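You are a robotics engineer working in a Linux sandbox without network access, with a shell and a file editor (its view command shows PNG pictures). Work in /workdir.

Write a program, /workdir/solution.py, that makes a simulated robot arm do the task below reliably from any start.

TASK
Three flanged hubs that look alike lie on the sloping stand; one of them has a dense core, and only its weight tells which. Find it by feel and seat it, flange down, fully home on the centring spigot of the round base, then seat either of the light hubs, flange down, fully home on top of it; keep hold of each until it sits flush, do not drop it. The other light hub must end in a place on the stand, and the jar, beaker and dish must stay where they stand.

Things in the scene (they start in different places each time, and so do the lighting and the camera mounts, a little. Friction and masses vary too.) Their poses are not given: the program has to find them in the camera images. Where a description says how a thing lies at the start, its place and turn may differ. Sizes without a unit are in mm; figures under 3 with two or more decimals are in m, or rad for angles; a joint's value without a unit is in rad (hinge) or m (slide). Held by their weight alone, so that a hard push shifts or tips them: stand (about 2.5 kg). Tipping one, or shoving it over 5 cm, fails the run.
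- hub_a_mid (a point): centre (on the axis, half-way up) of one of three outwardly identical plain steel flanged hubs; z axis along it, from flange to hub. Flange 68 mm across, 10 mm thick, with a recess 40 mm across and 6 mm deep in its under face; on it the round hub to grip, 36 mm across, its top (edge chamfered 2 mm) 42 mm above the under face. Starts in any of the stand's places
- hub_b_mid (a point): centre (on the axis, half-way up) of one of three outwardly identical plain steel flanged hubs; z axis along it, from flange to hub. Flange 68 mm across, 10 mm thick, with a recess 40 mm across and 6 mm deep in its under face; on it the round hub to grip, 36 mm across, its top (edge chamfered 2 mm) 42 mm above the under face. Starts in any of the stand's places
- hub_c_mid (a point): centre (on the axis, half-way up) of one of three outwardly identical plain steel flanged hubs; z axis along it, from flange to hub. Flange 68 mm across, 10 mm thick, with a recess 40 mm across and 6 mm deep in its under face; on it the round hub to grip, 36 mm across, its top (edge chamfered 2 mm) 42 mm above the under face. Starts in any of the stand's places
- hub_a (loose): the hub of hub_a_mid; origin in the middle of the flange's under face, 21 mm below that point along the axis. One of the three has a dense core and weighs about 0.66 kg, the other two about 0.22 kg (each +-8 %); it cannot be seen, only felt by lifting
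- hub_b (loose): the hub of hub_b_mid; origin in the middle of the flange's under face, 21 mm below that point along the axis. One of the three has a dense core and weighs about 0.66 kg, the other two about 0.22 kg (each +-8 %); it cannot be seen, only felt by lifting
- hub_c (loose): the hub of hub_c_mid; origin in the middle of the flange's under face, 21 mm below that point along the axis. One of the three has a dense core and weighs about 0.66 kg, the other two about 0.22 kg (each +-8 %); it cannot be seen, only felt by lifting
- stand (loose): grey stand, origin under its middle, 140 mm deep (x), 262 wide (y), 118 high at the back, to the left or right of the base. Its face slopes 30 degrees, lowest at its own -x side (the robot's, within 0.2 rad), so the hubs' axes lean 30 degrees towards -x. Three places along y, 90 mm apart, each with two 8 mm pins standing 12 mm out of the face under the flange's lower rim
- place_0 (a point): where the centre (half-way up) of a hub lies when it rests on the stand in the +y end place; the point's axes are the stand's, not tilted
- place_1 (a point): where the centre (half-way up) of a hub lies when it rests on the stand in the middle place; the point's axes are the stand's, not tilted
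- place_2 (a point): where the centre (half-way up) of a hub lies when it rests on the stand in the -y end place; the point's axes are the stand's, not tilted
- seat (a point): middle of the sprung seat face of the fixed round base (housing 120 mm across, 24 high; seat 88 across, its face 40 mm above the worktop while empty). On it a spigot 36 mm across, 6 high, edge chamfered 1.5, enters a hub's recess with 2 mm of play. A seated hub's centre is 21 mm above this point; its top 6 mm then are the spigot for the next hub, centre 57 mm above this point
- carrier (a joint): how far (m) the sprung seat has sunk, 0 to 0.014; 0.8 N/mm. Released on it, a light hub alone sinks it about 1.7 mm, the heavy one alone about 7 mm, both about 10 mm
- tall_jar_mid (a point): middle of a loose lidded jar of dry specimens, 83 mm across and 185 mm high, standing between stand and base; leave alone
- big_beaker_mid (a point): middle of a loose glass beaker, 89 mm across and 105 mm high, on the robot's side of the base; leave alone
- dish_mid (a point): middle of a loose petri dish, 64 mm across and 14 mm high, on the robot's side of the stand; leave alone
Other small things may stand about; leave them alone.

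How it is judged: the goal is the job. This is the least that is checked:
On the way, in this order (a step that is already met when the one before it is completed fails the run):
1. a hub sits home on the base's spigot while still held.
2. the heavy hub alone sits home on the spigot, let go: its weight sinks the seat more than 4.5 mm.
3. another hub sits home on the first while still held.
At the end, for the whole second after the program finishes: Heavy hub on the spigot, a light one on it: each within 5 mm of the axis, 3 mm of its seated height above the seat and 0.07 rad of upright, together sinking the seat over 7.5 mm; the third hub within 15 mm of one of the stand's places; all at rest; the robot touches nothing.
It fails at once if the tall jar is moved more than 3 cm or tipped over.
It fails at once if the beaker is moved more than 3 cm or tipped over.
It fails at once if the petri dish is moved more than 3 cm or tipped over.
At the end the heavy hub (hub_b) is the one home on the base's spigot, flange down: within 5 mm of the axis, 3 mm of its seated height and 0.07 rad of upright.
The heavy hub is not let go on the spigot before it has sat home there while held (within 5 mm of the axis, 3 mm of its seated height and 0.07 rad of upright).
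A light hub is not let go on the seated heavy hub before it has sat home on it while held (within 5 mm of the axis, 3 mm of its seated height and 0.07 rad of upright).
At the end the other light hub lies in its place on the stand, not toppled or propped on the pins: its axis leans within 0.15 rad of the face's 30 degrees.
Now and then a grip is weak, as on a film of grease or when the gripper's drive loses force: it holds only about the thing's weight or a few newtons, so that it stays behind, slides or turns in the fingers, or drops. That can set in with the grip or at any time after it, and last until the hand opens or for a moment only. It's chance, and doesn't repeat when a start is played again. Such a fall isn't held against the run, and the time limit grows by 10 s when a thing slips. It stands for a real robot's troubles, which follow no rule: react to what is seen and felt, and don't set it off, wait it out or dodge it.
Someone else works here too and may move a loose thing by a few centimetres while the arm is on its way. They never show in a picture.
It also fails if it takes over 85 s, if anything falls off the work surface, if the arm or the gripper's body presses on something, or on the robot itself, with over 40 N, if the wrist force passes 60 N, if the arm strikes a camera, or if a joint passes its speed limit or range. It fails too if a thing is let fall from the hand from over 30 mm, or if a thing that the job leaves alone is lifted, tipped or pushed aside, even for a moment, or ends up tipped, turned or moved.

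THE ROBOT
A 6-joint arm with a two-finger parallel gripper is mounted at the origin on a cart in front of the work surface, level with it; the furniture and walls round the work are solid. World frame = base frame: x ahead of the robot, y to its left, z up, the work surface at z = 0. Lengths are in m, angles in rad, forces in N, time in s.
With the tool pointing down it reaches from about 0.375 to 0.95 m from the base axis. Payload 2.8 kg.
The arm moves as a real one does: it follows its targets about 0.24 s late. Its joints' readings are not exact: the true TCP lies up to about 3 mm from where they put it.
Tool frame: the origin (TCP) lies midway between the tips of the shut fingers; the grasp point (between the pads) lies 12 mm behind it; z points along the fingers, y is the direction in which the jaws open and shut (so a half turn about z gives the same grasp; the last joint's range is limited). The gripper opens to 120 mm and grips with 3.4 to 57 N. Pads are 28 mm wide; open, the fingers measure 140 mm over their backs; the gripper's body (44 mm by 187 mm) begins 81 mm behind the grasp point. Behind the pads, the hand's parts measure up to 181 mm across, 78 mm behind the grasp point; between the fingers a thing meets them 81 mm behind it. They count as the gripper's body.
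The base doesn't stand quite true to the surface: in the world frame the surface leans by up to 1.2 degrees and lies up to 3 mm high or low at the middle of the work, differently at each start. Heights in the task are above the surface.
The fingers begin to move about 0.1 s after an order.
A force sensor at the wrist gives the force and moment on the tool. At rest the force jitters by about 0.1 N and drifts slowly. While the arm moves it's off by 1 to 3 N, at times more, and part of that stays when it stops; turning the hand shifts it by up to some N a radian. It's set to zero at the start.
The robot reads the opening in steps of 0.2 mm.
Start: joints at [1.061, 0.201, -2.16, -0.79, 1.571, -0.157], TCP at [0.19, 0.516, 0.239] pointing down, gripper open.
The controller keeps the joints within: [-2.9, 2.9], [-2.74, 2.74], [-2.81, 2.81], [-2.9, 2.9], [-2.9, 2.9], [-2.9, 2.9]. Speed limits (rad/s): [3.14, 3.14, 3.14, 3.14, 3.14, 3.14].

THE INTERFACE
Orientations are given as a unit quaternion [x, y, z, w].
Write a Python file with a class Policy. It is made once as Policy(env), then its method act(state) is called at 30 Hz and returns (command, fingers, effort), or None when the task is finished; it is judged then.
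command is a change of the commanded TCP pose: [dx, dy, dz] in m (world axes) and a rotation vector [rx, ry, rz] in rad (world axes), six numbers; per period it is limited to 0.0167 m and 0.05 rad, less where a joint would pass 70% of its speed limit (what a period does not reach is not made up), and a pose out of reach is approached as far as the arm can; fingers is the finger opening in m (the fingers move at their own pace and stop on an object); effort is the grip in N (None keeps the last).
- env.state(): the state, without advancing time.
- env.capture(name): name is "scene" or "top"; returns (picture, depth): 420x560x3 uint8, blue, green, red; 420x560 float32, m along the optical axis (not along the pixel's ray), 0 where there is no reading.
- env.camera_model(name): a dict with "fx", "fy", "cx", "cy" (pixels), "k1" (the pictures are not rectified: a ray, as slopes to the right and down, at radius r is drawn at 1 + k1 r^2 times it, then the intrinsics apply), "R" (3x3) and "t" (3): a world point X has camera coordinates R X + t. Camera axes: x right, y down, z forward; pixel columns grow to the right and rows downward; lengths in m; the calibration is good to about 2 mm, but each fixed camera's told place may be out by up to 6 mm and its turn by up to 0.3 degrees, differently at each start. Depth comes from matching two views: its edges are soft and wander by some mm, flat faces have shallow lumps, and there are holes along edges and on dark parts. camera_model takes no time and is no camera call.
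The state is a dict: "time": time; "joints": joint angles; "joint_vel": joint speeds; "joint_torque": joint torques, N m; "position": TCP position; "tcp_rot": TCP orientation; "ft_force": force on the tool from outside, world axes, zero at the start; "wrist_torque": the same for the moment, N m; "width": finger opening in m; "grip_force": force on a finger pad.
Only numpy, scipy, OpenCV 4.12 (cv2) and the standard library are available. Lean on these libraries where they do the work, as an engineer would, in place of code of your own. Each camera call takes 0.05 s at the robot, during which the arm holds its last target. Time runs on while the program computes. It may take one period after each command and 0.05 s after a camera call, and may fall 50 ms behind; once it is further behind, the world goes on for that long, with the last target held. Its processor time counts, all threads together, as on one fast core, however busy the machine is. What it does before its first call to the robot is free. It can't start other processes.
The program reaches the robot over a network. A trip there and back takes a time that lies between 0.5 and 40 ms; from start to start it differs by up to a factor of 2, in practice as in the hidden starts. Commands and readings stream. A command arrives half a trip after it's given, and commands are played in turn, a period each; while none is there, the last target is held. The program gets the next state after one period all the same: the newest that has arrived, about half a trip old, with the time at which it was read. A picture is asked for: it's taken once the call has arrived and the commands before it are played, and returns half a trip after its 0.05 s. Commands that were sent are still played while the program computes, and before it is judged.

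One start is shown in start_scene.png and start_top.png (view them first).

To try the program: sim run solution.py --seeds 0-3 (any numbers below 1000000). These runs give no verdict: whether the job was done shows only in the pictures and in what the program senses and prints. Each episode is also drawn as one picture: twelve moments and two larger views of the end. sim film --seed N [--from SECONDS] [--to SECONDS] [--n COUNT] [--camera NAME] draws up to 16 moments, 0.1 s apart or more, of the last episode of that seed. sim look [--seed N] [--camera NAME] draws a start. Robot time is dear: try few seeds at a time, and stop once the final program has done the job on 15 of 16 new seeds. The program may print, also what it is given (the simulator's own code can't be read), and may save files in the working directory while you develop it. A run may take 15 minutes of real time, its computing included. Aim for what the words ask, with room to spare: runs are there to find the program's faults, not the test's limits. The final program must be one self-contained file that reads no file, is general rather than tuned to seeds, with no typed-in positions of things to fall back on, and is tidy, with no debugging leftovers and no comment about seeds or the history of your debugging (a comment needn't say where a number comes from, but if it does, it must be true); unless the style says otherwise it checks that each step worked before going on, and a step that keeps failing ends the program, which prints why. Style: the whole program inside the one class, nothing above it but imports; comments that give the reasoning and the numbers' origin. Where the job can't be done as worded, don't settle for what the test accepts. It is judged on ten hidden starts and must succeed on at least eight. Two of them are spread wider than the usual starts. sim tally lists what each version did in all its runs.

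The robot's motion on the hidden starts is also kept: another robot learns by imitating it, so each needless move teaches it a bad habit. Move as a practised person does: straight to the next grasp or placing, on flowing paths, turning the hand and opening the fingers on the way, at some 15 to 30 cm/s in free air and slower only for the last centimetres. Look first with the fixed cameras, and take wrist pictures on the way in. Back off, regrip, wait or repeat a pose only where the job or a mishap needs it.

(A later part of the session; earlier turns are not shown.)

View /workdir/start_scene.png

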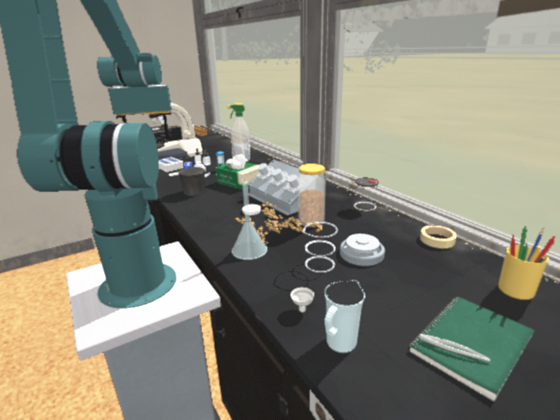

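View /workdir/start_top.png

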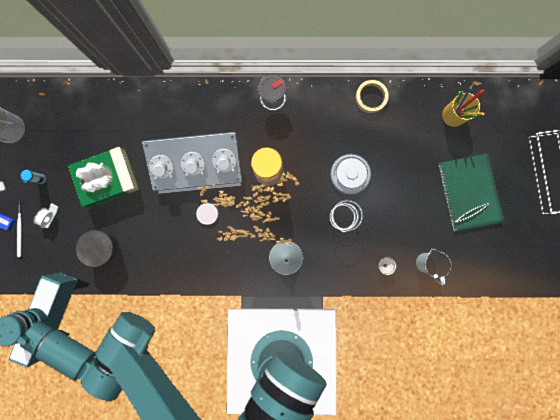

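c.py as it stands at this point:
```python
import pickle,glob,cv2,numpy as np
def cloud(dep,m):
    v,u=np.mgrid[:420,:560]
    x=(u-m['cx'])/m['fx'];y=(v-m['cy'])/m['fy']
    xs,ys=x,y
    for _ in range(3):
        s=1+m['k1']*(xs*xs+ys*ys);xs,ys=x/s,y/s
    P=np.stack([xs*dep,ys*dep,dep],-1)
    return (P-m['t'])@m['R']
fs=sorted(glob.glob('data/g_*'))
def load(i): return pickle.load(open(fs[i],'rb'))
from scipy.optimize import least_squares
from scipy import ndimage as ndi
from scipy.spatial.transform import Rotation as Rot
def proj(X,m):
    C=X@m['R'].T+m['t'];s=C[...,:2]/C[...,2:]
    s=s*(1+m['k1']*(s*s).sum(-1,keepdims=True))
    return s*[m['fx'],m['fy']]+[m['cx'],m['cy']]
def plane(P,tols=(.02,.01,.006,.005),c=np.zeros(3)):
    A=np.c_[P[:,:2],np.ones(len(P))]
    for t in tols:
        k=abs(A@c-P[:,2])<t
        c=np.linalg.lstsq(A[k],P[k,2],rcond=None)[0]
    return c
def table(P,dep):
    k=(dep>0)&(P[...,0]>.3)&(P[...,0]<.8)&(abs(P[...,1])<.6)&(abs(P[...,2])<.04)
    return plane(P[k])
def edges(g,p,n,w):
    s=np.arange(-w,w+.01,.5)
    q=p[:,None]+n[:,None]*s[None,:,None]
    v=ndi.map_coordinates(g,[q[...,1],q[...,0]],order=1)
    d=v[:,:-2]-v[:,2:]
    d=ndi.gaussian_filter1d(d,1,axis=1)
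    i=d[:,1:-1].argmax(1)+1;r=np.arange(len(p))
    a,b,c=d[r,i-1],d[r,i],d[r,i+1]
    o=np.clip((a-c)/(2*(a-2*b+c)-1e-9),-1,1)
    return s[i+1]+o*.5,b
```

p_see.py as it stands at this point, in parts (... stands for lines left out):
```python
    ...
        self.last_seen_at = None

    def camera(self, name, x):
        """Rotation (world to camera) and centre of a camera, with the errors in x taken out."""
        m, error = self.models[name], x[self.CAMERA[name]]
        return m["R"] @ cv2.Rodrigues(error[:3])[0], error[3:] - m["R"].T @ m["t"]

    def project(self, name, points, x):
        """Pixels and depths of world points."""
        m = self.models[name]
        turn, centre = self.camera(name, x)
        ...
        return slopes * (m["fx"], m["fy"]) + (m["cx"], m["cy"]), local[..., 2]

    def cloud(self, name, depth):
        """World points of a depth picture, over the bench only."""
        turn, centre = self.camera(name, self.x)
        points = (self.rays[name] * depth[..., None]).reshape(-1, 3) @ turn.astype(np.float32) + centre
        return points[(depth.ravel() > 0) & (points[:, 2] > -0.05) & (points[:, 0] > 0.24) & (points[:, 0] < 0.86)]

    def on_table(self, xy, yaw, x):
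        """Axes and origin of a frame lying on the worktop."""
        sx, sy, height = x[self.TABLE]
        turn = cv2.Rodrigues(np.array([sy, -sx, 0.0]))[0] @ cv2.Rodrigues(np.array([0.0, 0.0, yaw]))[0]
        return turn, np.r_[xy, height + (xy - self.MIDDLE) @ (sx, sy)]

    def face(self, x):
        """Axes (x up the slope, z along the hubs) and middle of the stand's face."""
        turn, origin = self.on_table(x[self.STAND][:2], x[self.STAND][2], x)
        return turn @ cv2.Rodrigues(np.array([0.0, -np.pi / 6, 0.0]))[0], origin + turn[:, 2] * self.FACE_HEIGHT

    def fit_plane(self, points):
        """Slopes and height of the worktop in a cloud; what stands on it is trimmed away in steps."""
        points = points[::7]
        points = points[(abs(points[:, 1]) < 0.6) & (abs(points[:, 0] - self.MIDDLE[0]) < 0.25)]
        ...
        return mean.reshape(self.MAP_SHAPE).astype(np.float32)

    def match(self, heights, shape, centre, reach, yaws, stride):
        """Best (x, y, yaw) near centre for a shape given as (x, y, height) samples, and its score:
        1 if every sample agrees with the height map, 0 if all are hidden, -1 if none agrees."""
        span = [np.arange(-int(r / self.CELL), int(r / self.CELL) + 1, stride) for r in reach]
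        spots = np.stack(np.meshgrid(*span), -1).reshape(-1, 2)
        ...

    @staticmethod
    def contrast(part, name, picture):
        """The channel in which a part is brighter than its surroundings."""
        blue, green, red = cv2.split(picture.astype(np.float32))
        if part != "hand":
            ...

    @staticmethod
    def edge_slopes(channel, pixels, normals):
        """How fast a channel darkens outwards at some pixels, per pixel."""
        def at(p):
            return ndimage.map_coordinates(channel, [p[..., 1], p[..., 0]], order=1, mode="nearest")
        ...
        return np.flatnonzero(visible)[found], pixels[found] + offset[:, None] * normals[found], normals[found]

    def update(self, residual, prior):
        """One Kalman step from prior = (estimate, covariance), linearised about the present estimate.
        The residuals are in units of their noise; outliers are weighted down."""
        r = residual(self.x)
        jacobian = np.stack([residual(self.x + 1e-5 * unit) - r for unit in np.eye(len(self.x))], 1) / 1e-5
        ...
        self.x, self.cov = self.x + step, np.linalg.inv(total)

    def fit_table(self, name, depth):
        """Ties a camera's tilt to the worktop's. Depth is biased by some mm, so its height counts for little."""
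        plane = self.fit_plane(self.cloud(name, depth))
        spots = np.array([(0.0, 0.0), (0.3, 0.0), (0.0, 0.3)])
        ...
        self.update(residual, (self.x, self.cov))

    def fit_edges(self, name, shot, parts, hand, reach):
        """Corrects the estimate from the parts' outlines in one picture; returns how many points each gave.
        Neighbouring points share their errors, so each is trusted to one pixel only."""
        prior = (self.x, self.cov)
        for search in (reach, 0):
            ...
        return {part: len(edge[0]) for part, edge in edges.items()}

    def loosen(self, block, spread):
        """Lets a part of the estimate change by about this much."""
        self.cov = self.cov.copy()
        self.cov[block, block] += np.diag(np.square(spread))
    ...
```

```bash
cd /workdir; cat > solution.py <<'E'
import cv2
import numpy as np
from scipy import ndimage
from scipy.interpolate import BSpline
from scipy.spatial import cKDTree
from scipy.spatial.transform import Rotation, Slerp


class Policy:
    """Finds the heavy hub by hefting, seats it on the base, and seats a light hub on top.

    The spigot leaves 2 mm of play, but the cameras may be a centimetre out. So the hand itself serves
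    as a calibration target: one Kalman filter fits the outlines of hand, stand and base in both
    cameras. Weighing and seating are done by the wrist force.

    The job is written as generators that yield one command per period. A pose is a pair
    (position, rotation matrix).
    """

    class Failure(Exception):
        """A step keeps failing; the text says why."""

    DT = 1 / 30
    START = np.array([0.19, 0.516, 0.239])  # the TCP's target at the start, from the task

    # From the task.
    LIGHT, HEAVY = 0.22 * 9.81, 0.66 * 9.81
    PLACES = (0.09, 0.0, -0.09)   # along the stand's y; the arm comes from +y, so that end is tried first
    SEAT_HEIGHT = 0.040
    STACK_STEP = 0.036            # from one seated hub's under face to the next one's
    SPRING = 800.0                # N/m
    PRELOAD = 0.8                 # N: each stated sinking is about 1 mm less than weight / spring

    OPEN = 0.066                  # 15 mm of room on each side of the 36 mm hub
    TIP_HEIGHT = 0.015            # of the fingertips over a hub's under face: 3 mm above the stand's pins
    GRIP = 45.0
    SPEED, ACCELERATION, TURN_RATE = 0.28, 0.7, 1.0
    CLEARANCE = 0.03              # wanted between the arm and anything it must leave alone

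    # Fitted to the cameras' pictures of several starts. They are the edges as they appear there.
    FACE_HEIGHT = 0.081           # middle of the stand's face above the worktop; the hubs rest in line with it
    FACE = (0.0753, 0.131)        # half its length and width
    PANEL = (0.0209, 0.088, 0.183)         # white panel on the hand: half sizes, distance behind the TCP
    BODY = (0.0211, 0.0917, 0.101, 0.170)  # the hand's box: half sizes, and a span of its side behind the TCP
    BASE_RADIUS = 0.059
    BASE_NEAR_RIM = {"top": 0.019, "scene": 0.0027}  # height at which the housing's near edge shows

    # Fitted to logged joint angles and TCP poses: shoulder height, upper arm, forearm, sideways
    # offset at joint 4, link from there to the wrist, and wrist to TCP.
    LINKS = (0.3299, 0.4193, 0.369, 0.0862, 0.2, 0.2401)

    # Layout of the estimate: each camera's error (turn, shift), the worktop (two slopes, height at
    # MIDDLE), the stand (x, y, yaw), the base (x, y), and the true TCP less the reported one.
    CAMERA = {"top": slice(0, 6), "scene": slice(6, 12)}
    TABLE, STAND, BASE, HAND = slice(12, 15), slice(15, 18), slice(18, 20), slice(20, 23)
    MIDDLE = np.array([0.55, 0.0])  # of the arm's reach on the bench
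    CELL = 0.004                    # of the height map, a little over a top pixel (3 mm)
    MAP_CORNER, MAP_SHAPE = np.array([0.16, -0.76]), (200, 380)

    def __init__(self, env):
        self.env = env
        self.state = None
        self.forces = []
        self.target = None           # commanded TCP pose
        self.fingers, self.effort = 0.12, self.GRIP
        self.held = None             # origin and axis of the held hub, in the tool frame
        self.weights = {}            # place -> weight felt there
        self.taken = set()           # places whose hub has been carried off
        self.stack = None            # under face of the seated heavy hub, in reported coordinates
        self.setup_vision()
        self.steps = self.job()

    def act(self, state):
        self.state = state
        self.forces = self.forces[-9:] + [np.array(state["ft_force"])]
        try:
            return next(self.steps), self.fingers, self.effort
        except StopIteration:
            print("Done: both hubs are seated.")
        except self.Failure as why:
            print("Stopped:", why)
        return None

    # ---------------------------------------------------------------- the job

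    def job(self):
        # The arm sags a little below its first target, which is the stated start, pointing down.
        x_axis = self.pose()[1][:, 0]
        self.target = (self.START, Rotation.from_euler("xz", (np.pi, np.arctan2(x_axis[1], x_axis[0]))).as_matrix())
        self.survey()
        for heavy in (True, False):
            for _ in range(4):
                yield from self.fetch(heavy)
                if (yield from self.seat(heavy)):
                    break
                raise self.Failure("lost")
        yield from self.move_by(0.07 * self.up(), 0.2)
        yield from self.wait(0.2)

    def fetch(self, heavy):
        """Hefts hubs on the stand until one of the wanted kind is in the hand."""
        for _ in range(8):
            place = self.next_place(heavy)
            if not (yield from self.grasp_on_stand(place)):
                continue
            start, axis = self.target, self.face(self.x)[0]
            # 9 mm frees the hub but keeps it behind the pins; slightly uphill, so as not to rub on them.
            load = yield from self.heft(0.009 * axis[:, 2] + 0.002 * axis[:, 0])
            kind = self.kind(load)
            self.note("weighed", place, load, kind)
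            if kind is not None:
                self.weights[place] = kind
            if kind == (self.HEAVY if heavy else self.LIGHT):
                self.taken.add(place)
                return
            yield from self.put_back(start, axis[:, 2])
        raise self.Failure("could not get a firm hold of a %s hub" % ("heavy" if heavy else "light"))

    def next_place(self, heavy):
        left = [place for place in self.PLACES if place not in self.taken]
        if not heavy:
            return min(left, key=lambda place: np.linalg.norm(self.place_origin(place)[:2] - self.x[self.BASE]))
        if all(place in self.weights for place in left):
            # All felt light, so the heavy one must have slid in a weak grip.
            print("No hub felt heavy; weighing again.")
            self.weights = {}
        return next(place for place in left if place not in self.weights)

    def kind(self, load):
        """LIGHT or HEAVY if a load is such a hub hanging freely, else None (it slipped, or it rubs)."""
        for weight, tolerance in ((self.LIGHT, 1.3), (self.HEAVY, 2.2)):
            if np.linalg.norm(load - (0, 0, -weight)) < tolerance and self.holding():
                return weight
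        return None

    def place_origin(self, place):
        turn, middle = self.face(self.x)
        return middle + place * turn[:, 1]

    def grasp_on_stand(self, place):
        """Goes to the hub in a place and grips it. False if that has to be begun again."""
        origin, axis = self.place_origin(place), self.face(self.x)[0][:, 2]
        goal = self.plan_grasp(origin, self.face(self.x)[0])
        self.fingers = self.OPEN

        def still_there():
            # The last look before the fingers pass the hub's top: someone may have moved the stand.
            self.track_stand(self.env.capture("top"))
            self.note("glance", (self.place_origin(place) - origin) * 1e3)
            return np.linalg.norm(self.place_origin(place) - origin) < 0.007

        if not (yield from self.follow(self.route(goal, axis, 0.06), glance=still_there, guard=True)):
            return False
        self.fingers = 0.052
        yield from self.wait(0.3)
        error = self.x[self.HAND].copy()
        self.look(stand=True)
        shift = self.place_origin(place) - origin - (self.x[self.HAND] - error)
        self.note("at grasp", shift * 1e3, (self.pose()[0] - self.target[0]) * 1e3)
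        if np.linalg.norm(shift) > 0.01:
            self.fingers = self.OPEN
            return False
        yield from self.close_on(self.place_origin(place), self.face(self.x)[0][:, 2], shift)
        if not self.holding():
            yield from self.release()
        return self.held is not None

    def close_on(self, origin, axis, shift):
        """Closes the fingers on a hub while making a last small correction, and notes how it sits in them."""
        self.fingers = 0.044
        yield from self.move_by(shift, 0.05, at_least=0.15)
        self.zero = self.force(4)
        self.fingers, self.effort = 0.0, self.GRIP
        for _ in range(30):
            yield self.hold()
            if self.state["grip_force"] > 0.8 * self.GRIP or self.state["width"] < 0.025:
                break
        position, turn = self.pose()
        # The pads centre and square the hub across the jaws; the rest is as it lay.
        offset = turn.T @ (origin - position - self.x[self.HAND]) * (1, 0, 1)
        axis = turn.T @ axis * (1, 0, 1)
        self.held = (offset, axis / np.linalg.norm(axis))
        self.note("closed", offset * 1e3, self.force(2) - self.zero, self.state["width"])

    def heft(self, lift):
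        """Lifts the held hub a little and returns its load, read at rest, where the sensor is good."""
        yield from self.move_by(lift, 0.08)
        yield from self.wait(0.5)
        return self.force(5) - self.zero

    def put_back(self, start, axis):
        # A light grip lets a hub that has slid down the pads slide back rather than be pressed on the stand.
        self.effort = 15.0
        yield from self.move_by(start[0] + 0.0005 * axis - self.target[0], 0.06)
        yield from self.wait(0.2)
        yield from self.release()

    def release(self):
        self.fingers, self.held = self.OPEN, None
        for _ in range(20):
            yield self.hold()
            if self.state["width"] > 0.04:
                return
        raise self.Failure("the fingers do not open")

    def holding(self):
        return 0.03 < self.state["width"] < 0.041

    def hub_origin(self):
        """Middle of the held hub's under face, in reported coordinates."""
        position, turn = self.pose()
        return position + turn @ self.held[0]

    def spigot(self, heavy):
        """Where the held hub's under face lies when it is home but bears no load, in reported coordinates."""
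        if heavy:
            return self.frame("base", self.x, None)[1] + self.SEAT_HEIGHT * self.up() - self.x[self.HAND]
        return self.stack + self.STACK_STEP * self.up()

    def seat(self, heavy):
        """Carries the held hub over, presses it home and lets go. False if it is lost on the way."""
        up, weight = self.up(), self.HEAVY if heavy else self.LIGHT
        hover = 0.013  # 7 mm above the spigot's top
        goal = self.plan_placing(self.spigot(heavy) + hover * up)
        if not (yield from self.follow(self.route(goal, up, 0.06))):
            return False
        yield from self.wait(0.3)
        if heavy:
            self.look(stand=False)
            yield from self.wait(0.1)
        self.zero = self.force(4)
        aim = self.spigot(heavy)
        self.note("hover", (self.hub_origin() - aim) * 1e3)
        # The heavy hub is pressed with its own weight, so that nothing moves when it is let go.
        push = max(weight, 3.5)
        yield from self.press(push, aim)
        self.note("pressed", (self.hub_origin() - aim) * 1e3, self.gap(heavy) * 1e3, self.force(3) - self.zero)
        if not self.holding():
            return False
        if self.gap(heavy) > 0.0028:
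            yield from self.feel_home(heavy, push)
            if not self.holding():
                return False
        if heavy:
            self.stack = self.hub_origin() + up * (self.pushing() - weight) / self.SPRING
        yield from self.release()
        return True

    def pushing(self):
        return (self.force(3) - self.zero) @ self.up()

    def gap(self, heavy):
        """How far the pressed hub is above home: about 0 on the seat, 6 mm on top of the spigot."""
        sunk = max(self.pushing() - (self.PRELOAD if heavy else 0.0), 0.0) / self.SPRING
        return (self.hub_origin() - self.spigot(heavy)) @ self.up() + sunk

    def press_step(self, push):
        """One period's move towards a given push. The spring is known, so the travel that the lagging
        arm has yet to make is counted in, and the force does not overshoot."""
        ahead = (self.pose()[0] - self.target[0]) @ self.up()
        return -self.up() * np.clip(0.3 * ((push - self.pushing()) / self.SPRING - ahead), -0.001, 0.001)

    def side_force(self):
        force = self.force(2) - self.zero
        return force - (force @ self.up()) * self.up()

    def press(self, push, aim=None):
        """Lowers the hub until it bears with a steady push, giving way sideways to the chamfer."""
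        up, steady = self.up(), 0
        sideways = np.zeros(3) if aim is None else aim - self.hub_origin()
        sideways -= (sideways @ up) * up
        for _ in range(120):
            side = self.side_force()
            size = np.linalg.norm(side)
            # The arm is about 3 N/mm stiff; 1 mm/s per N is stable with its lag.
            step = side * max(0.0, 1 - 1.5 / max(size, 1e-6)) * 0.001 * self.DT + 0.4 * sideways
            sideways *= 0.6
            yield self.command(self.target[0] + step + self.press_step(push))
            steady = steady + 1 if abs(self.pushing() - push) < 0.8 and size < 3.5 else 0
            if steady >= 5 or not self.holding():
                return

    def feel_home(self, heavy, push):
        raise self.Failure("not home")
        yield

    # ---------------------------------------------------------------- moving

    def pose(self, state=None):
        state = state or self.state
        return np.array(state["position"]), Rotation.from_quat(state["tcp_rot"]).as_matrix()

    def force(self, count):
        return np.mean(self.forces[-count:], 0)

    def up(self):
        return self.frame("base", self.x, None)[0][:, 2]

    def command(self, position, turn=None):
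        turn = self.target[1] if turn is None else turn
        step = np.r_[position - self.target[0], Rotation.from_matrix(turn @ self.target[1].T).as_rotvec()]
        self.target = (position, turn)
        return step

    @staticmethod
    def hold():
        return np.zeros(6)

    def wait(self, seconds):
        for _ in range(round(seconds / self.DT)):
            yield self.hold()

    def move_by(self, shift, speed, at_least=0.2):
        """A short straight move that eases in and out, with about this peak speed."""
        start = self.target[0]
        count = int(np.ceil(max(1.5 * np.linalg.norm(shift) / speed, at_least) / self.DT))
        for u in np.arange(1, count + 1) / count:
            yield self.command(start + shift * u * u * (3 - 2 * u))

    def arm(self, positions, turns):
        """For some TCP poses: the joints that can near their limits (1, 3, 6), and the wrist's joint centres."""
        height, upper, fore, offset, link, tool = self.LINKS
        along, across = turns[:, :, 2], turns[:, :, 0]
        wrist = positions - tool * along
        q1 = np.arctan2(wrist[:, 1], wrist[:, 0]) - np.arcsin(offset / np.hypot(wrist[:, 0], wrist[:, 1]))
        side = np.c_[-np.sin(q1), np.cos(q1), 0 * q1]
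        outward = np.cross(along, side)
        outward /= np.linalg.norm(outward, axis=1, keepdims=True)
        knuckle = wrist - link * outward
        span = np.linalg.norm(knuckle - offset * side - (0, 0, height), axis=1)
        q3 = -np.arccos(np.clip((span ** 2 - upper ** 2 - fore ** 2) / (2 * upper * fore), -1, 1))
        q6 = np.arctan2((np.cross(outward, across) * along).sum(1), (outward * across).sum(1))
        return np.c_[q1, q3, q6], wrist, knuckle, side

    def clearance(self, positions, turns):
        """For each TCP pose, the room between the obstacles and the arm, which is covered with spheres."""
        joints, wrist, knuckle, side = self.arm(positions, turns)
        hand = [(0, 0, 0.005, 0.036)]  # a held hub
        hand += [(0, y, z, 0.017) for y in (-0.036, 0.036) for z in (-0.012, -0.04, -0.07)]
        hand += [(0, y, z, 0.029) for y in np.linspace(-0.076, 0.076, 5) for z in (-0.112, -0.16)]
        hand = np.array(hand)
        # Joint 4's housing is the lowest part of the arm when the hand leans towards the robot.
        links = [knuckle + u * (wrist - knuckle) for u in (0.25, 0.5, 0.75, 1.0)]
        links += [knuckle + u * side for u in np.linspace(-0.11, 0.02, 5)]
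        centres = np.concatenate([positions[:, None] + hand[:, :3] @ turns.transpose(0, 2, 1), np.stack(links, 1)], 1)
        distance = self.obstacles.query(centres, distance_upper_bound=0.11)[0]
        room = (np.minimum(distance, 0.11) - np.r_[hand[:, 3], [0.042] * 4, [0.05] * 5]).min(1)
        # The same housing must keep off the robot's own column, and the elbow off its limit.
        column = (knuckle * np.c_[side[:, 1], -side[:, 0], 0 * room]).sum(1) - 0.135
        return np.minimum.reduce([room, column, 0.4 * (joints[:, 1] + 2.76)])

    def best_pose(self, positions, turns, axis, cost):
        """The cheapest candidate, once turning the hand, lack of room and the last joint's range are counted."""
        room = np.minimum.reduce([self.clearance(positions + lift * axis, turns) for lift in (-0.01, 0.04)])
        change = Rotation.from_matrix(turns @ self.target[1].T).as_rotvec()
        joints = self.arm(positions, turns)[0]
        now = self.arm(self.target[0][None], self.target[1][None])[0][0]
        # Joint 6 takes up what joint 1 turns and the hand does not; it cannot wrap round.
        reached = now[2] + joints[:, 0] - now[0] - change[:, 2]
        barred = (abs(joints[:, 2]) > 2.65) | (abs(reached - joints[:, 2]) > 2)
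        cost = cost + 0.6 * np.linalg.norm(change, axis=1) + 150 * np.maximum(self.CLEARANCE - room, 0) + 100 * barred
        best = cost.argmin()
        self.note("plan", best, cost[best], room[best] * 1e3, joints[best])
        if room[best] < 0 or barred[best]:
            raise self.Failure("there is no room for the hand at %s" % positions[best].round(3))
        return positions[best], turns[best]

    def plan_grasp(self, origin, axes):
        """TCP pose for gripping a hub with these axes (z along it, x up the slope).

        Best is the hand in line with the hub and the jaws closing up and down the slope: the wide body then
        keeps off the jar, and the hub's weight cannot turn it between the pads. Where the arm lacks room,
        the hand is spun about the hub and leant about the jaws' axis."""
        spin, lean = np.radians(np.meshgrid(np.arange(0, 360, 15), (0, -12, 12, -24, 24))).reshape(2, -1)
        turns = axes @ Rotation.from_euler("ZXY", np.c_[spin + np.pi / 2, np.full_like(spin, np.pi), lean]).as_matrix()
        # The grasp point, 12 mm behind the TCP, goes on the hub's axis; leaning lowers a corner of the 28 mm pads.
        height = self.TIP_HEIGHT + 0.012 * np.cos(lean) + 0.014 * abs(np.sin(lean))
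        positions = origin + height[:, None] * axes[:, 2] + 0.012 * turns[:, :, 2] - self.x[self.HAND]
        return self.best_pose(positions, turns, axes[:, 2], 1.2 * abs(np.sin(spin)) + 2.5 * abs(lean))

    def plan_placing(self, origin, axis=None):
        """TCP pose that puts the held hub's under face at origin, square to the worktop or on a given axis."""
        axis = self.up() if axis is None else axis
        level = Rotation.align_vectors([axis], [self.target[1] @ self.held[1]])[0].as_matrix() @ self.target[1]
        spin = np.radians(np.arange(-90, 91, 15))
        turns = Rotation.from_rotvec(spin[:, None] * axis).as_matrix() @ level
        return self.best_pose(origin - turns @ self.held[0], turns, axis, 0 * spin)

    def route(self, goal, axis, lead):
        """A smooth path to goal, as positions and rotations. It leaves along the axis on which the last
        path arrived, arrives along `axis`, and arches in between no higher than the obstacles demand."""
        start, end = self.target[0], goal[0]
        head = [start, start + 0.3 * self.way_out, start + self.way_out]
        tail = [end + lead * axis, end + 0.3 * lead * axis, end]
        turning = Slerp((0, 1), Rotation.from_matrix([self.target[1], goal[1]]))
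        arches = [[]]
        if np.linalg.norm(tail[0] - head[2]) > 0.2:
            # 0.17 carries a hub well over the stand (0.13 with its hubs) and the beaker.
            arches = [[np.r_[(head[2] + u * (tail[0] - head[2]))[:2], max(z, (head[2] + u * (tail[0] - head[2]))[2])]
                       for u in (share, 1 - share)]
                      for z in (0.17, 0.21, 0.245, 0.28) for share in (0.3, 0.15, 0.02)]
        best = (-np.inf, None)
        for arch in arches:
            points = np.array(head + arch + tail)
            knots = np.r_[0, 0, np.linspace(0, 1, len(points) - 1), 1, 1]
            positions = BSpline(knots, points, 2)(np.linspace(0, 1, 121))
            run = np.r_[0, np.linalg.norm(np.diff(positions, axis=0), axis=1).cumsum()]
            # The hand turns only while the fingers are clear of both ends.
            first, last = min(0.5 * np.linalg.norm(self.way_out), 0.3 * run[-1]), max(run[-1] - 0.04, 0.7 * run[-1])
            u = np.clip((run - first) / (last - first), 0, 1)
            turns = turning(0.5 * u + 0.5 * u * u * (3 - 2 * u)).as_matrix()
            room = self.clearance(positions[::4], turns[::4])
            spare = room.min() - min(self.CLEARANCE, room[:4].min() - 0.002, room[-4:].min() - 0.002)
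            if spare > best[0]:
                best = (spare, (positions, turns))
            if spare >= 0:
                break
        self.note("route", best[0] * 1e3, room.min() * 1e3, best[1][0][:, 2].max())
        if best[0] < -self.CLEARANCE:
            raise self.Failure("there is no free path to %s" % end.round(3))
        self.way_out = lead * axis
        return best[1]

    def follow(self, path, glance=None, guard=False):
        """Runs along a path, briskly but slowing for the last centimetres. Stops early and returns False if a
        held hub is lost, if glance() (called 45 mm from the end) says so, or if the guarded hand meets something."""
        positions, turns = path
        rotations = Rotation.from_matrix(turns)
        steps = np.maximum(np.linalg.norm(np.diff(positions, axis=0), axis=1), 1e-6)
        left = np.r_[steps[::-1].cumsum()[::-1], 0]
        # 1.5 rad/s keeps the joints under the 70 % of their limit at which commands would be cut short.
        slowest = np.maximum((rotations[1:] * rotations[:-1].inv()).magnitude() / self.TURN_RATE,
                             abs(np.diff(self.arm(positions, turns)[0], axis=0)).max(1) / 1.5)
        speed = np.minimum(self.SPEED, 0.045 + 2.5 * left)
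        speed[1:] = np.minimum(speed[1:], steps / np.maximum(slowest, 1e-6))
        speed[[0, -1]] = 0.02
        for i in range(len(steps)):
            speed[i + 1] = min(speed[i + 1], np.sqrt(speed[i] ** 2 + 2 * self.ACCELERATION * steps[i]))
        for i in reversed(range(len(steps))):
            speed[i] = min(speed[i], np.sqrt(speed[i + 1] ** 2 + 2 * self.ACCELERATION * steps[i]))
        times = np.r_[0, (2 * steps / (speed[1:] + speed[:-1])).cumsum()]
        ticks = np.linspace(0, times[-1], int(times[-1] / self.DT) + 2)[1:]
        turns = Slerp(times, rotations)(ticks).as_matrix()
        positions = np.stack([np.interp(ticks, times, column) for column in positions.T], 1)
        calm = self.force(3)
        for position, turn, remaining in zip(positions, turns, np.interp(ticks, times, left)):
            if remaining > 0.045:
                calm = self.force(3)
            elif glance:
                if not glance():
                    self.way_out = self.way_out / 6
                    return False
                glance = None
            elif guard and np.linalg.norm(self.force(1) - calm) > 8:
                print("The hand met something on its way in.")
                yield from self.move_by(self.pose()[0] + self.way_out / 2 - self.target[0], 0.3, at_least=0.1)
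                return False
            if self.held is not None and not self.holding():
                return False
            yield self.command(position, turn)
        return True

    # ---------------------------------------------------------------- seeing

    def setup_vision(self):
        self.rays = {}
        self.models = {name: self.env.camera_model(name) for name in self.CAMERA}
        row, col = np.mgrid[:420, :560].astype(np.float32)
        for name, m in self.models.items():
            right, down = (col - m["cx"]) / m["fx"], (row - m["cy"]) / m["fy"]
            stretch = 1 + m["k1"] * (right ** 2 + down ** 2)  # k1 is so small that one step undoes it
            self.rays[name] = np.dstack([right / stretch, down / stretch, np.ones_like(row)]).astype(np.float32)
        # The spreads are about half the bounds that the task gives.
        self.x = np.zeros(23)
        self.cov = np.diag(np.r_[([0.0025] * 3 + [0.003] * 3) * 2, 0.012, 0.012, 0.002,
                                 0.01, 0.01, 0.05, 0.01, 0.01, [0.0012] * 3] ** 2)
        self.hand_seen_at = self.START
        self.obstacles = None
        self.way_out = np.zeros(3)
        self.zero = np.zeros(3)

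    def survey(self):
        """First look: finds the stand, the base and the obstacles, and registers both cameras to the hand."""
        for _ in range(3):
            shots = {name: self.env.capture(name) for name in self.CAMERA}
            clouds = {name: self.cloud(name, shot[1]) for name, shot in shots.items()}
            heights = self.height_map(clouds["top"])
            stand, score = self.match(heights, self.stand_shape(), self.MIDDLE, (0.24, 0.48),
                                      np.linspace(-0.3, 0.3, 7), 3)
            stand, score = self.match(heights, self.stand_shape(), stand[:2], (0.012, 0.012),
                                      stand[2] + np.linspace(-0.1, 0.1, 5), 1)
            # Spigot, seat, housing and the bare worktop round it.
            shape = self.rings((0.012, 0.043), (0.033, 0.039), (0.053, 0.024), (0.072, 0.0))
            base, base_score = self.match(heights, shape, self.MIDDLE, (0.28, 0.52), [0.0], 2)
            if min(score, base_score) > 0.3:
                break
        else:
            raise self.Failure("the %s is not to be seen" % ("stand" if score < base_score else "base"))
        self.x[self.STAND], self.x[self.BASE] = stand, base[:2]
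        local = {name: (cloud - self.camera(name, self.x)[1]) @ self.camera(name, self.x)[0].T
                 for name, cloud in clouds.items()}
        planes = {name: self.plane_spots(name, cloud) for name, cloud in clouds.items()}
        for name, spots in planes.items():
            self.fit_table(name, spots)
        hand = self.pose(self.env.state())
        counts = [self.fit_edges(name, shot, ("stand", "base", "hand"), hand, 6) for name, shot in shots.items()]
        self.note("survey", score, base_score, counts, self.x * 1e3)
        if min(counts[0].values()) < 10:
            raise self.Failure("outlines are missing in the top picture: %s" % counts[0])
        self.map_obstacles(np.concatenate([points @ self.camera(name, self.x)[0] + self.camera(name, self.x)[1]
                                           for name, points in local.items()]), hand)

    def map_obstacles(self, points, hand):
        """Keeps what stands tall on the bench, apart from the stand and the hand."""
        points = points[(points[:, 2] > 0.07) & (points[:, 2] < 0.3) & (points[:, 0] < 0.82)]
        turn, middle = self.face(self.x)
        # The depth's soft edges smear the stand by up to 2 cm.
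        on_stand = (abs((points - middle) @ turn) < (0.13, 0.151, 0.06)).all(1) & (points[:, 2] < 0.145)
        points = points[~on_stand & (np.linalg.norm(points[:, :2] - hand[0][:2], axis=1) > 0.16)]
        # Glass gives no depth, so all the ground where the beaker may stand is blocked to its height.
        beaker = np.mgrid[-0.19:-0.085:0.015, -0.13:0.131:0.02, 0.105:0.106].reshape(3, -1).T
        points = np.r_[points, beaker + self.frame("base", self.x, None)[1]]
        self.obstacles = cKDTree(np.unique(np.rint(points / 0.008), axis=0) * 0.008)

    def look(self, stand):
        """Pictures with the hand at rest, to learn where it truly is beside the stand or the base."""
        shots = {name: self.env.capture(name) for name in self.CAMERA}
        hand = self.pose(self.env.state())
        # The TCP's error comes from the joints, so it changes with the way travelled.
        self.loosen(self.HAND, [0.0002 + min(0.003 * np.linalg.norm(hand[0] - self.hand_seen_at), 0.0012)] * 3)
        self.hand_seen_at = hand[0]
        if stand:
            self.track_stand(shots["top"], ("hand",), hand)
        else:
            self.fit_edges("top", shots["top"], ("hand",), hand, 3)
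        counts = self.fit_edges("scene", shots["scene"], ("stand", "hand") if stand else ("hand",), hand, 2)
        self.note("look", counts, self.x[12:] * 1e3)

    def track_stand(self, shot, also=(), hand=None):
        """Finds the stand again in a top picture; it may have been moved by some centimetres."""
        before = self.x[self.STAND].copy()
        found, score = self.match(self.height_map(self.cloud("top", shot[1], 2), 2), self.stand_shape(), before[:2],
                                  (0.064, 0.064), before[2] + np.linspace(-0.24, 0.24, 5), 2)
        if score > 0.15 and (np.linalg.norm(found[:2] - before[:2]) > 0.012 or abs(found[2] - before[2]) > 0.05):
            self.x[self.STAND] = found
        self.loosen(self.STAND, (0.01, 0.01, 0.08))
        counts = self.fit_edges("top", shot, ("stand",) + also, hand, 4)
        self.note("track", score, (found - before) * 1e3, (self.x[self.STAND] - before) * 1e3, counts)

    def camera(self, name, x):
        """Rotation (world to camera) and centre of a camera, with the errors in x taken out."""
        m, error = self.models[name], x[self.CAMERA[name]]
        return m["R"] @ cv2.Rodrigues(error[:3])[0], error[3:] - m["R"].T @ m["t"]

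    def project(self, name, points, x):
        """Pixels and depths of world points."""
        m = self.models[name]
        turn, centre = self.camera(name, x)
        local = (points - centre) @ turn.T
        slopes = local[..., :2] / local[..., 2:]
        slopes = slopes * (1 + m["k1"] * (slopes ** 2).sum(-1, keepdims=True))
        return slopes * (m["fx"], m["fy"]) + (m["cx"], m["cy"]), local[..., 2]

    def cloud(self, name, depth, stride=1):
        """World points of a depth picture, over the bench only."""
        turn, centre = self.camera(name, self.x)
        depth, rays = depth[::stride, ::stride], self.rays[name][::stride, ::stride]
        points = (rays * depth[..., None]).reshape(-1, 3) @ turn.astype(np.float32) + centre.astype(np.float32)
        return points[(depth.ravel() > 0) & (points[:, 2] > -0.05) & (points[:, 0] > 0.24) & (points[:, 0] < 0.86)]

    def on_table(self, xy, yaw, x):
        """Axes and origin of a frame lying on the worktop."""
        sx, sy, height = x[self.TABLE]
        turn = cv2.Rodrigues(np.array([sy, -sx, 0.0]))[0] @ cv2.Rodrigues(np.array([0.0, 0.0, yaw]))[0]
        return turn, np.array([xy[0], xy[1], height + (xy - self.MIDDLE) @ (sx, sy)])

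    def face(self, x):
        """Axes (x up the slope, z along the hubs) and middle of the stand's face."""
        turn, origin = self.on_table(x[self.STAND][:2], x[self.STAND][2], x)
        return turn @ cv2.Rodrigues(np.array([0.0, -np.pi / 6, 0.0]))[0], origin + turn[:, 2] * self.FACE_HEIGHT

    def frame(self, part, x, hand):
        """Axes and origin of the stand's face, the base or the hand (given its reported pose)."""
        if part == "hand":
            return hand[1], hand[0] + x[self.HAND]
        return self.face(x) if part == "stand" else self.on_table(x[self.BASE], 0.0, x)

    def fit_plane(self, points):
        """Slopes and height of the worktop in a cloud; what stands on it is trimmed away in steps."""
        points = points[::len(points) // 4000 + 1]
        points = points[(abs(points[:, 1]) < 0.6) & (abs(points[:, 0] - self.MIDDLE[0]) < 0.25)]
        basis = np.c_[points[:, :2] - self.MIDDLE, np.ones(len(points))]
        plane = np.zeros(3)
        for tolerance in (0.025, 0.012, 0.007, 0.006):
            near = abs(basis @ plane - points[:, 2]) < tolerance
            plane = np.linalg.lstsq(basis[near], points[near, 2], rcond=None)[0]
        return plane

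    def plane_spots(self, name, points):
        """Three points of the worktop seen in a cloud, in that camera's coordinates."""
        plane, spots = self.fit_plane(points), np.array([(0.0, 0.0), (0.3, 0.0), (0.0, 0.3)])
        turn, centre = self.camera(name, self.x)
        return (np.c_[spots + self.MIDDLE, spots @ plane[:2] + plane[2]] - centre) @ turn.T

    def fit_table(self, name, spots):
        """Ties a camera's tilt to the worktop's. Depth is biased by some mm, so its height counts for little."""
        def residual(x):
            turn, centre = self.camera(name, x)
            points = spots @ turn + centre
            off = points[:, 2] - np.c_[points[:, :2] - self.MIDDLE, np.ones(3)] @ x[self.TABLE]
            return np.r_[off[0] / 0.006, (off[1:] - off[0]) / 0.0008]
        self.update(residual, (self.x, self.cov))

    def height_map(self, points, stride=1):
        """Heights over the worktop seen in the same cloud, which cancels the depth's bias; NaN where nothing
        was read or the arm is in the way. A thinned cloud's points each fill stride by stride cells."""
        plane = self.fit_plane(points)
        height = points[:, 2] - (points[:, :2] - self.MIDDLE) @ plane[:2] - plane[2]
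        cells = np.floor((points[:, :2] - self.MAP_CORNER) / self.CELL + 1 - stride / 2).astype(int)
        keep = (cells >= 0).all(1) & (cells < np.subtract(self.MAP_SHAPE, stride)).all(1) & (height < 0.15)
        heights = np.full(self.MAP_SHAPE, np.nan, np.float32)
        for i, j in np.ndindex(stride, stride):
            heights[cells[keep, 0] + i, cells[keep, 1] + j] = height[keep]
        return heights

    def match(self, heights, shape, centre, reach, yaws, stride):
        """Best (x, y, yaw) near centre for a shape given as (x, y, height) samples, and its score:
        1 if every sample agrees with the height map, 0 if all are hidden, -1 if none agrees."""
        span = [np.arange(-int(r / self.CELL / stride), int(r / self.CELL / stride) + 1) * stride for r in reach]
        spots = np.stack(np.meshgrid(*span), -1).reshape(-1, 2)
        spots += np.rint((centre - self.MAP_CORNER) / self.CELL).astype(int)
        flat, best = (self.MAP_SHAPE[1], 1), (None, -np.inf)
        for yaw in yaws:
            offsets = np.rint(Rotation.from_euler("z", yaw).apply(shape)[:, :2] / self.CELL).astype(int)
            seen = heights.take((spots @ flat)[:, None] + offsets @ flat, mode="clip")
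            score = np.nansum(1 - np.minimum(abs(seen - shape[:, 2].astype(np.float32)) / 0.012, 2), 1) / len(shape)
            if score.max() > best[1]:
                best = (np.r_[spots[score.argmax()] * self.CELL + self.MAP_CORNER, yaw], float(score.max()))
        return best

    def stand_shape(self):
        """The face round the hubs, and bare worktop beside and before it."""
        face = [(u, y) for u in (-0.058, 0.045, 0.063) for y in np.linspace(-0.12, 0.12, 9)]
        face += [(u, y) for u in (-0.038, 0.03) for y in (-0.123, 0.123)]
        around = [(u, y, 0.0) for u in np.linspace(-0.05, 0.05, 5) for y in (-0.146, 0.146)]
        around += [(-0.083, y, 0.0) for y in np.linspace(-0.12, 0.12, 7)]
        return np.array([(u * np.cos(np.pi / 6), y, self.FACE_HEIGHT + u / 2) for u, y in face] + around)

    @staticmethod
    def rings(*profile):
        """Samples of a round thing, from (radius, height) pairs."""
        return np.array([(r * np.cos(a), r * np.sin(a), h) for r, h in profile for a in np.arange(12) * np.pi / 6])

    def outline(self, part, name, eye):
        """Points on those edges of a part that show well in a camera at `eye`, and the edges' directions,
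        which run anticlockwise round the part as the camera sees it. All is in the part's frame."""
        if part == "base":
            # A cylinder's outline is its far upper rim and its near lower one.
            angle = (np.arange(48) + 0.5) * np.pi / 24
            if name == "scene":  # the seat hides the middle of the far rim
                angle = angle[np.cos(angle) < 0.5]
            height = np.where(np.cos(angle) > 0, 0.024, self.BASE_NEAR_RIM[name])
            angle = angle + np.arctan2(-eye[1], -eye[0])
            return (np.c_[self.BASE_RADIUS * np.cos(angle), self.BASE_RADIUS * np.sin(angle), height],
                    np.c_[-np.sin(angle), np.cos(angle), 0 * angle])
        lines = []
        if part == "stand":
            length, width = self.FACE
            a, b, c, d = (length, -width, 0), (length, width, 0), (-length, width, 0), (-length, -width, 0)
            # From above the foot plate blurs the lower edge; from the side the window sill blurs the upper.
            lines, count = [(b, c), (d, a), (a, b) if name == "top" else (c, d)], 24
        elif name == "top":
            # The two ends of the hand's white panel, which stick out from under the wrist.
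            (width, length, back), count = self.PANEL, 10
            for s in (1, -1):
                corners = [(-s * width, s * 0.04, -back), (-s * width, s * length, -back),
                           (s * width, s * length, -back), (s * width, s * 0.04, -back)]
                lines += zip(corners, corners[1:])
        else:
            # The outline of the hand's box, but for its back face, which the white panel blurs.
            (width, length, front, back), count = self.BODY, 14
            corners = [(width, -length), (width, length), (-width, length), (-width, -length)]
            facing = [eye[0] > width, eye[1] > length, eye[0] < -width, eye[1] < -length]
            for i, corner in enumerate(corners):
                here, behind = (*corner, -front), (*corner, -back)
                if facing[i] and eye[2] < -front:
                    lines.append(((*corners[(i + 1) % 4], -front), here))
                if facing[i] != facing[i - 1]:
                    lines.append((here, behind) if facing[i] else (behind, here))
        lines = np.array(lines, float)
        along = lines[:, 1] - lines[:, 0]
        points = lines[:, :1] + along[:, None] * np.linspace(0.1, 0.9, count)[:, None]
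        return points.reshape(-1, 3), np.repeat(along / np.linalg.norm(along, axis=1, keepdims=True), count, 0)

    @staticmethod
    def contrast(part, name, picture):
        """The channel in which a part is brighter than its surroundings."""
        blue, green, red = cv2.split(picture)
        if part != "hand":
            return blue  # steel against a black bench and brown crumbs
        if name == "top":
            return red   # white on teal
        return 3 * (np.minimum(blue, green).astype(np.int16) - red)  # teal on anything

    @staticmethod
    def edge_slopes(channel, pixels, normals):
        """How fast a channel darkens outwards at some pixels, per pixel."""
        inner, outer = (ndimage.map_coordinates(channel, [p[..., 1], p[..., 0]], float, order=1, mode="nearest")
                        for p in (pixels - 0.6 * normals, pixels + 0.6 * normals))
        return (inner - outer) / 1.2

    def find_edges(self, part, name, channel, nearest, hand, reach):
        """Where a part's outline really is in a picture, about `reach` pixels at most from where it is expected.
        Returns the points found (in the part's frame), their pixels and their outward normals."""
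        turn, origin = self.frame(part, self.x, hand)
        points, along = self.outline(part, name, turn.T @ (self.camera(name, self.x)[1] - origin))
        pixels, distance = self.project(name, points @ turn.T + origin, self.x)
        tangent = self.project(name, (points + 0.001 * along) @ turn.T + origin, self.x)[0] - pixels
        normals = tangent[:, ::-1] * (-1, 1) / np.linalg.norm(tangent, axis=1, keepdims=True)
        visible = ndimage.map_coordinates(nearest, pixels.T[::-1], order=0) > distance - 0.045
        points, pixels, normals = points[visible], pixels[visible], normals[visible]
        if reach and visible.any():
            # The whole outline is shifted first, so that single points do not catch on neighbouring edges.
            shifts = np.mgrid[-reach:reach + 1, -reach:reach + 1].reshape(2, -1).T
            slopes = self.edge_slopes(channel, pixels + shifts[:, None], normals)
            pixels = pixels + shifts[(np.tanh(slopes / 40).mean(1) - 0.002 * np.hypot(*shifts.T)).argmax()]
        steps = np.arange(-2, 2.01, 0.25)
        slopes = self.edge_slopes(channel, pixels[:, None] + steps[:, None] * normals[:, None], normals[:, None])
        peak = slopes.max(1, keepdims=True)
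        found = (peak[:, 0] > 15) & (abs(steps[slopes.argmax(1)]) < 1.7)
        weight = np.maximum(slopes - 0.6 * peak, 0)[found]
        offset = weight @ steps / weight.sum(1)
        return points[found], pixels[found] + offset[:, None] * normals[found], normals[found]

    def fit_edges(self, name, shot, parts, hand, reach):
        """Corrects the estimate from the parts' outlines in one picture; returns how many points each gave.
        Neighbouring points share their errors, so each is trusted to one pixel only."""
        prior = (self.x, self.cov)
        channels = {part: self.contrast(part, name, shot[0]) for part in parts}
        # An edge is hidden if something well in front of it is read within two pixels.
        nearest = cv2.erode(np.where(shot[1] > 0, shot[1], np.float32(9)), np.ones((5, 5)))
        for search in (reach, 0):
            edges = {part: self.find_edges(part, name, channels[part], nearest, hand, search) for part in parts}
            used = [part for part in parts if len(edges[part][0]) >= 10]
            if not used:
                break
            pixels, normals = (np.concatenate([edges[part][i] for part in used]) for i in (1, 2))

            def residual(x):
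                frames = [self.frame(part, x, hand) for part in used]
                points = np.concatenate([edges[part][0] @ turn.T + origin
                                         for part, (turn, origin) in zip(used, frames)])
                return ((self.project(name, points, x)[0] - pixels) * normals).sum(1)
            self.update(residual, prior)
        return {part: len(edges[part][0]) for part in parts}

    def update(self, residual, prior):
        """One Kalman step from prior = (estimate, covariance), linearised about the present estimate.
        The residuals are in units of their noise; outliers are weighted down."""
        r = residual(self.x)
        jacobian = np.stack([residual(self.x + 1e-5 * unit) - r for unit in np.eye(len(self.x))], 1) / 1e-5
        information, weight = np.linalg.inv(prior[1]), np.ones(len(r))
        for _ in range(6):
            total = information + jacobian.T @ (jacobian * weight[:, None])
            step = np.linalg.solve(total, information @ (prior[0] - self.x) - jacobian.T @ (weight * r))
            weight = 1 / (1 + (2 * (r + jacobian @ step)) ** 2)
        self.x, self.cov = self.x + step, np.linalg.inv(total)

    def loosen(self, block, spread):
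        """Lets a part of the estimate change by about this much."""
        self.cov = self.cov.copy()
        self.cov[block, block] += np.diag(np.square(spread))

    def note(self, *args):
        pass
E
cat > wrap.py <<'E'

import pickle as _pk, time as _tm
np.set_printoptions(precision=1, suppress=True, linewidth=220)
_P = Policy
class _Env:
    def __init__(s, env): s.e = env; s.pics = []
    def camera_model(s, n): return s.e.camera_model(n)
    def state(s): return s.e.state()
    def capture(s, n):
        r = s.e.capture(n); s.pics.append((n, s.e.state(), r)); return r
class Policy(_P):
    def __init__(s, env):
        s.log = []; s.notes = []; _P.__init__(s, _Env(env))
    def note(s, *a):
        t = '%5.2f ' % s.state['time'] + ' '.join('%.3f' % x if isinstance(x, float) else str(x) for x in a)
        s.notes.append(t)
        if a[0] not in ('track', 'look', 'route', 'survey', 'closed', 'hover'): print(t)
    def act(s, st):
        try: r = _P.act(s, st)
        except Exception:
            import traceback; print(traceback.format_exc()); r = None
        s.log.append(dict(st, p=s.target[0], w=s.fingers, e=s.effort))
        if r is None:
            for n in ('top', 'scene'): s.env.capture(n)
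            f = '/workdir/data/r_%d.pkl' % int(_tm.time() * 1000); print(f)
            _pk.dump(dict(log=s.log, pics=s.env.pics, m=s.models, x=s.x, notes=s.notes), open(f, 'wb'))
        return r
E
cat > t2.py <<'E'
from c import *
import time
np.set_printoptions(precision=1,suppress=True,linewidth=220)
exec(open('solution.py').read())
class Env:
    def __init__(s,d):s.d=d
    def camera_model(s,n):return s.d[n+'_m']
    def capture(s,n):return s.d[n][0]
    def state(s):return s.d['st']
Policy.note=lambda s,*a:print('  ',*a)
ims=[]
for i in range(6):
    d=load(i);t=time.process_time();p=Policy(Env(d));p.act(d['st']);print('T',time.process_time()-t)
    t=time.process_time();p.track_stand(d['top'][1]);print('T',time.process_time()-t)
    F=p.face(p.x)[0]
    im=np.zeros((300,600,3),'u1');px=lambda q:(int(300-q[1]*450),int(400-q[0]*450))
    O=p.obstacles.data;col=cv2.applyColorMap((O[:,2]/.25*255).clip(0,255).astype('u1'),cv2.COLORMAP_TURBO)[:,0]
    for k in np.argsort(O[:,2]):cv2.circle(im,px(O[k]),1,tuple(map(int,col[k])),-1)
    for pl in p.PLACES:
        g=p.plan_grasp(p.place_origin(pl),F);p.target=g;cv2.circle(im,px(g[0]),8,(255,255,255));j,w,k,s=p.arm(g[0][None],g[1][None])
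        cv2.polylines(im,[np.array([px(q) for q in(g[0],w[0],k[0],k[0]-.11*s[0])])],False,(255,255,255))
    p.held=(np.array([0,0,.015]),g[1].T@F[:,2]);t=time.process_time();r=p.route(p.plan_placing(p.spigot(True)),p.up(),.06);print('T',time.process_time()-t)
    cv2.polylines(im,[np.array([px(q) for q in r[0]])],False,(255,0,255));ims.append(im)
cv2.imwrite('a.png',np.vstack([np.hstack(ims[:3]),np.hstack(ims[3:])]))
E
OMP_NUM_THREADS=1 python3 t2.py
```

View /workdir/a.png

```text
   survey 0.635978102684021 0.6324255466461182 [{'stand': 72, 'base': 48, 'hand': 51}, {'stand': 64, 'base': 16, 'hand': 49}] [  -1.6   -0.5    0.6   -0.2    1.2   -0.2   -1.1    0.1    1.2    0.9   -2.     2.4   16.     2.3    0.   588.6 -312.1   33.8  586.3  157.5   -0.1    0.    -0.4]
   plan 0 0.39652036587717443 53.006106784483784 [-0.6 -2.3 -2.2]
   route -25.58488143010562 4.415118569894378 0.28
T 0.47790344400000007
   track 0.5620041489601135 [-0.6 -7.9  0. ] [ 0.1 -0.1 -0.8] {'stand': 72}
T 0.05559840599999988
   plan 0 0.39601547082255273 53.04248658925668 [-0.6 -2.3 -2.2]
   plan 0 0.0 60.0 [-0.8 -2.1 -2.3]
   plan 0 0.0 60.0 [-0.9 -2.  -2.4]
   plan 6 8.980440463842287 -27.775207989888727 [ 0.1 -2.1 -1.5]
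Traceback (most recent call last):
  File "/workdir/t2.py", line 22, in <module>
    p.held=(np.array([0,0,.015]),g[1].T@F[:,2]);t=time.process_time();r=p.route(p.plan_placing(p.spigot(True)),p.up(),.06);print('T',time.process_time()-t)
                                                                                ~~~~~~~~~~~~~~^^^^^^^^^^^^^^^^
  File "<string>", line 387, in plan_placing
  File "<string>", line 365, in best_pose
Policy.Failure: there is no room for the hand at [0.6 0.2 0.1]
```

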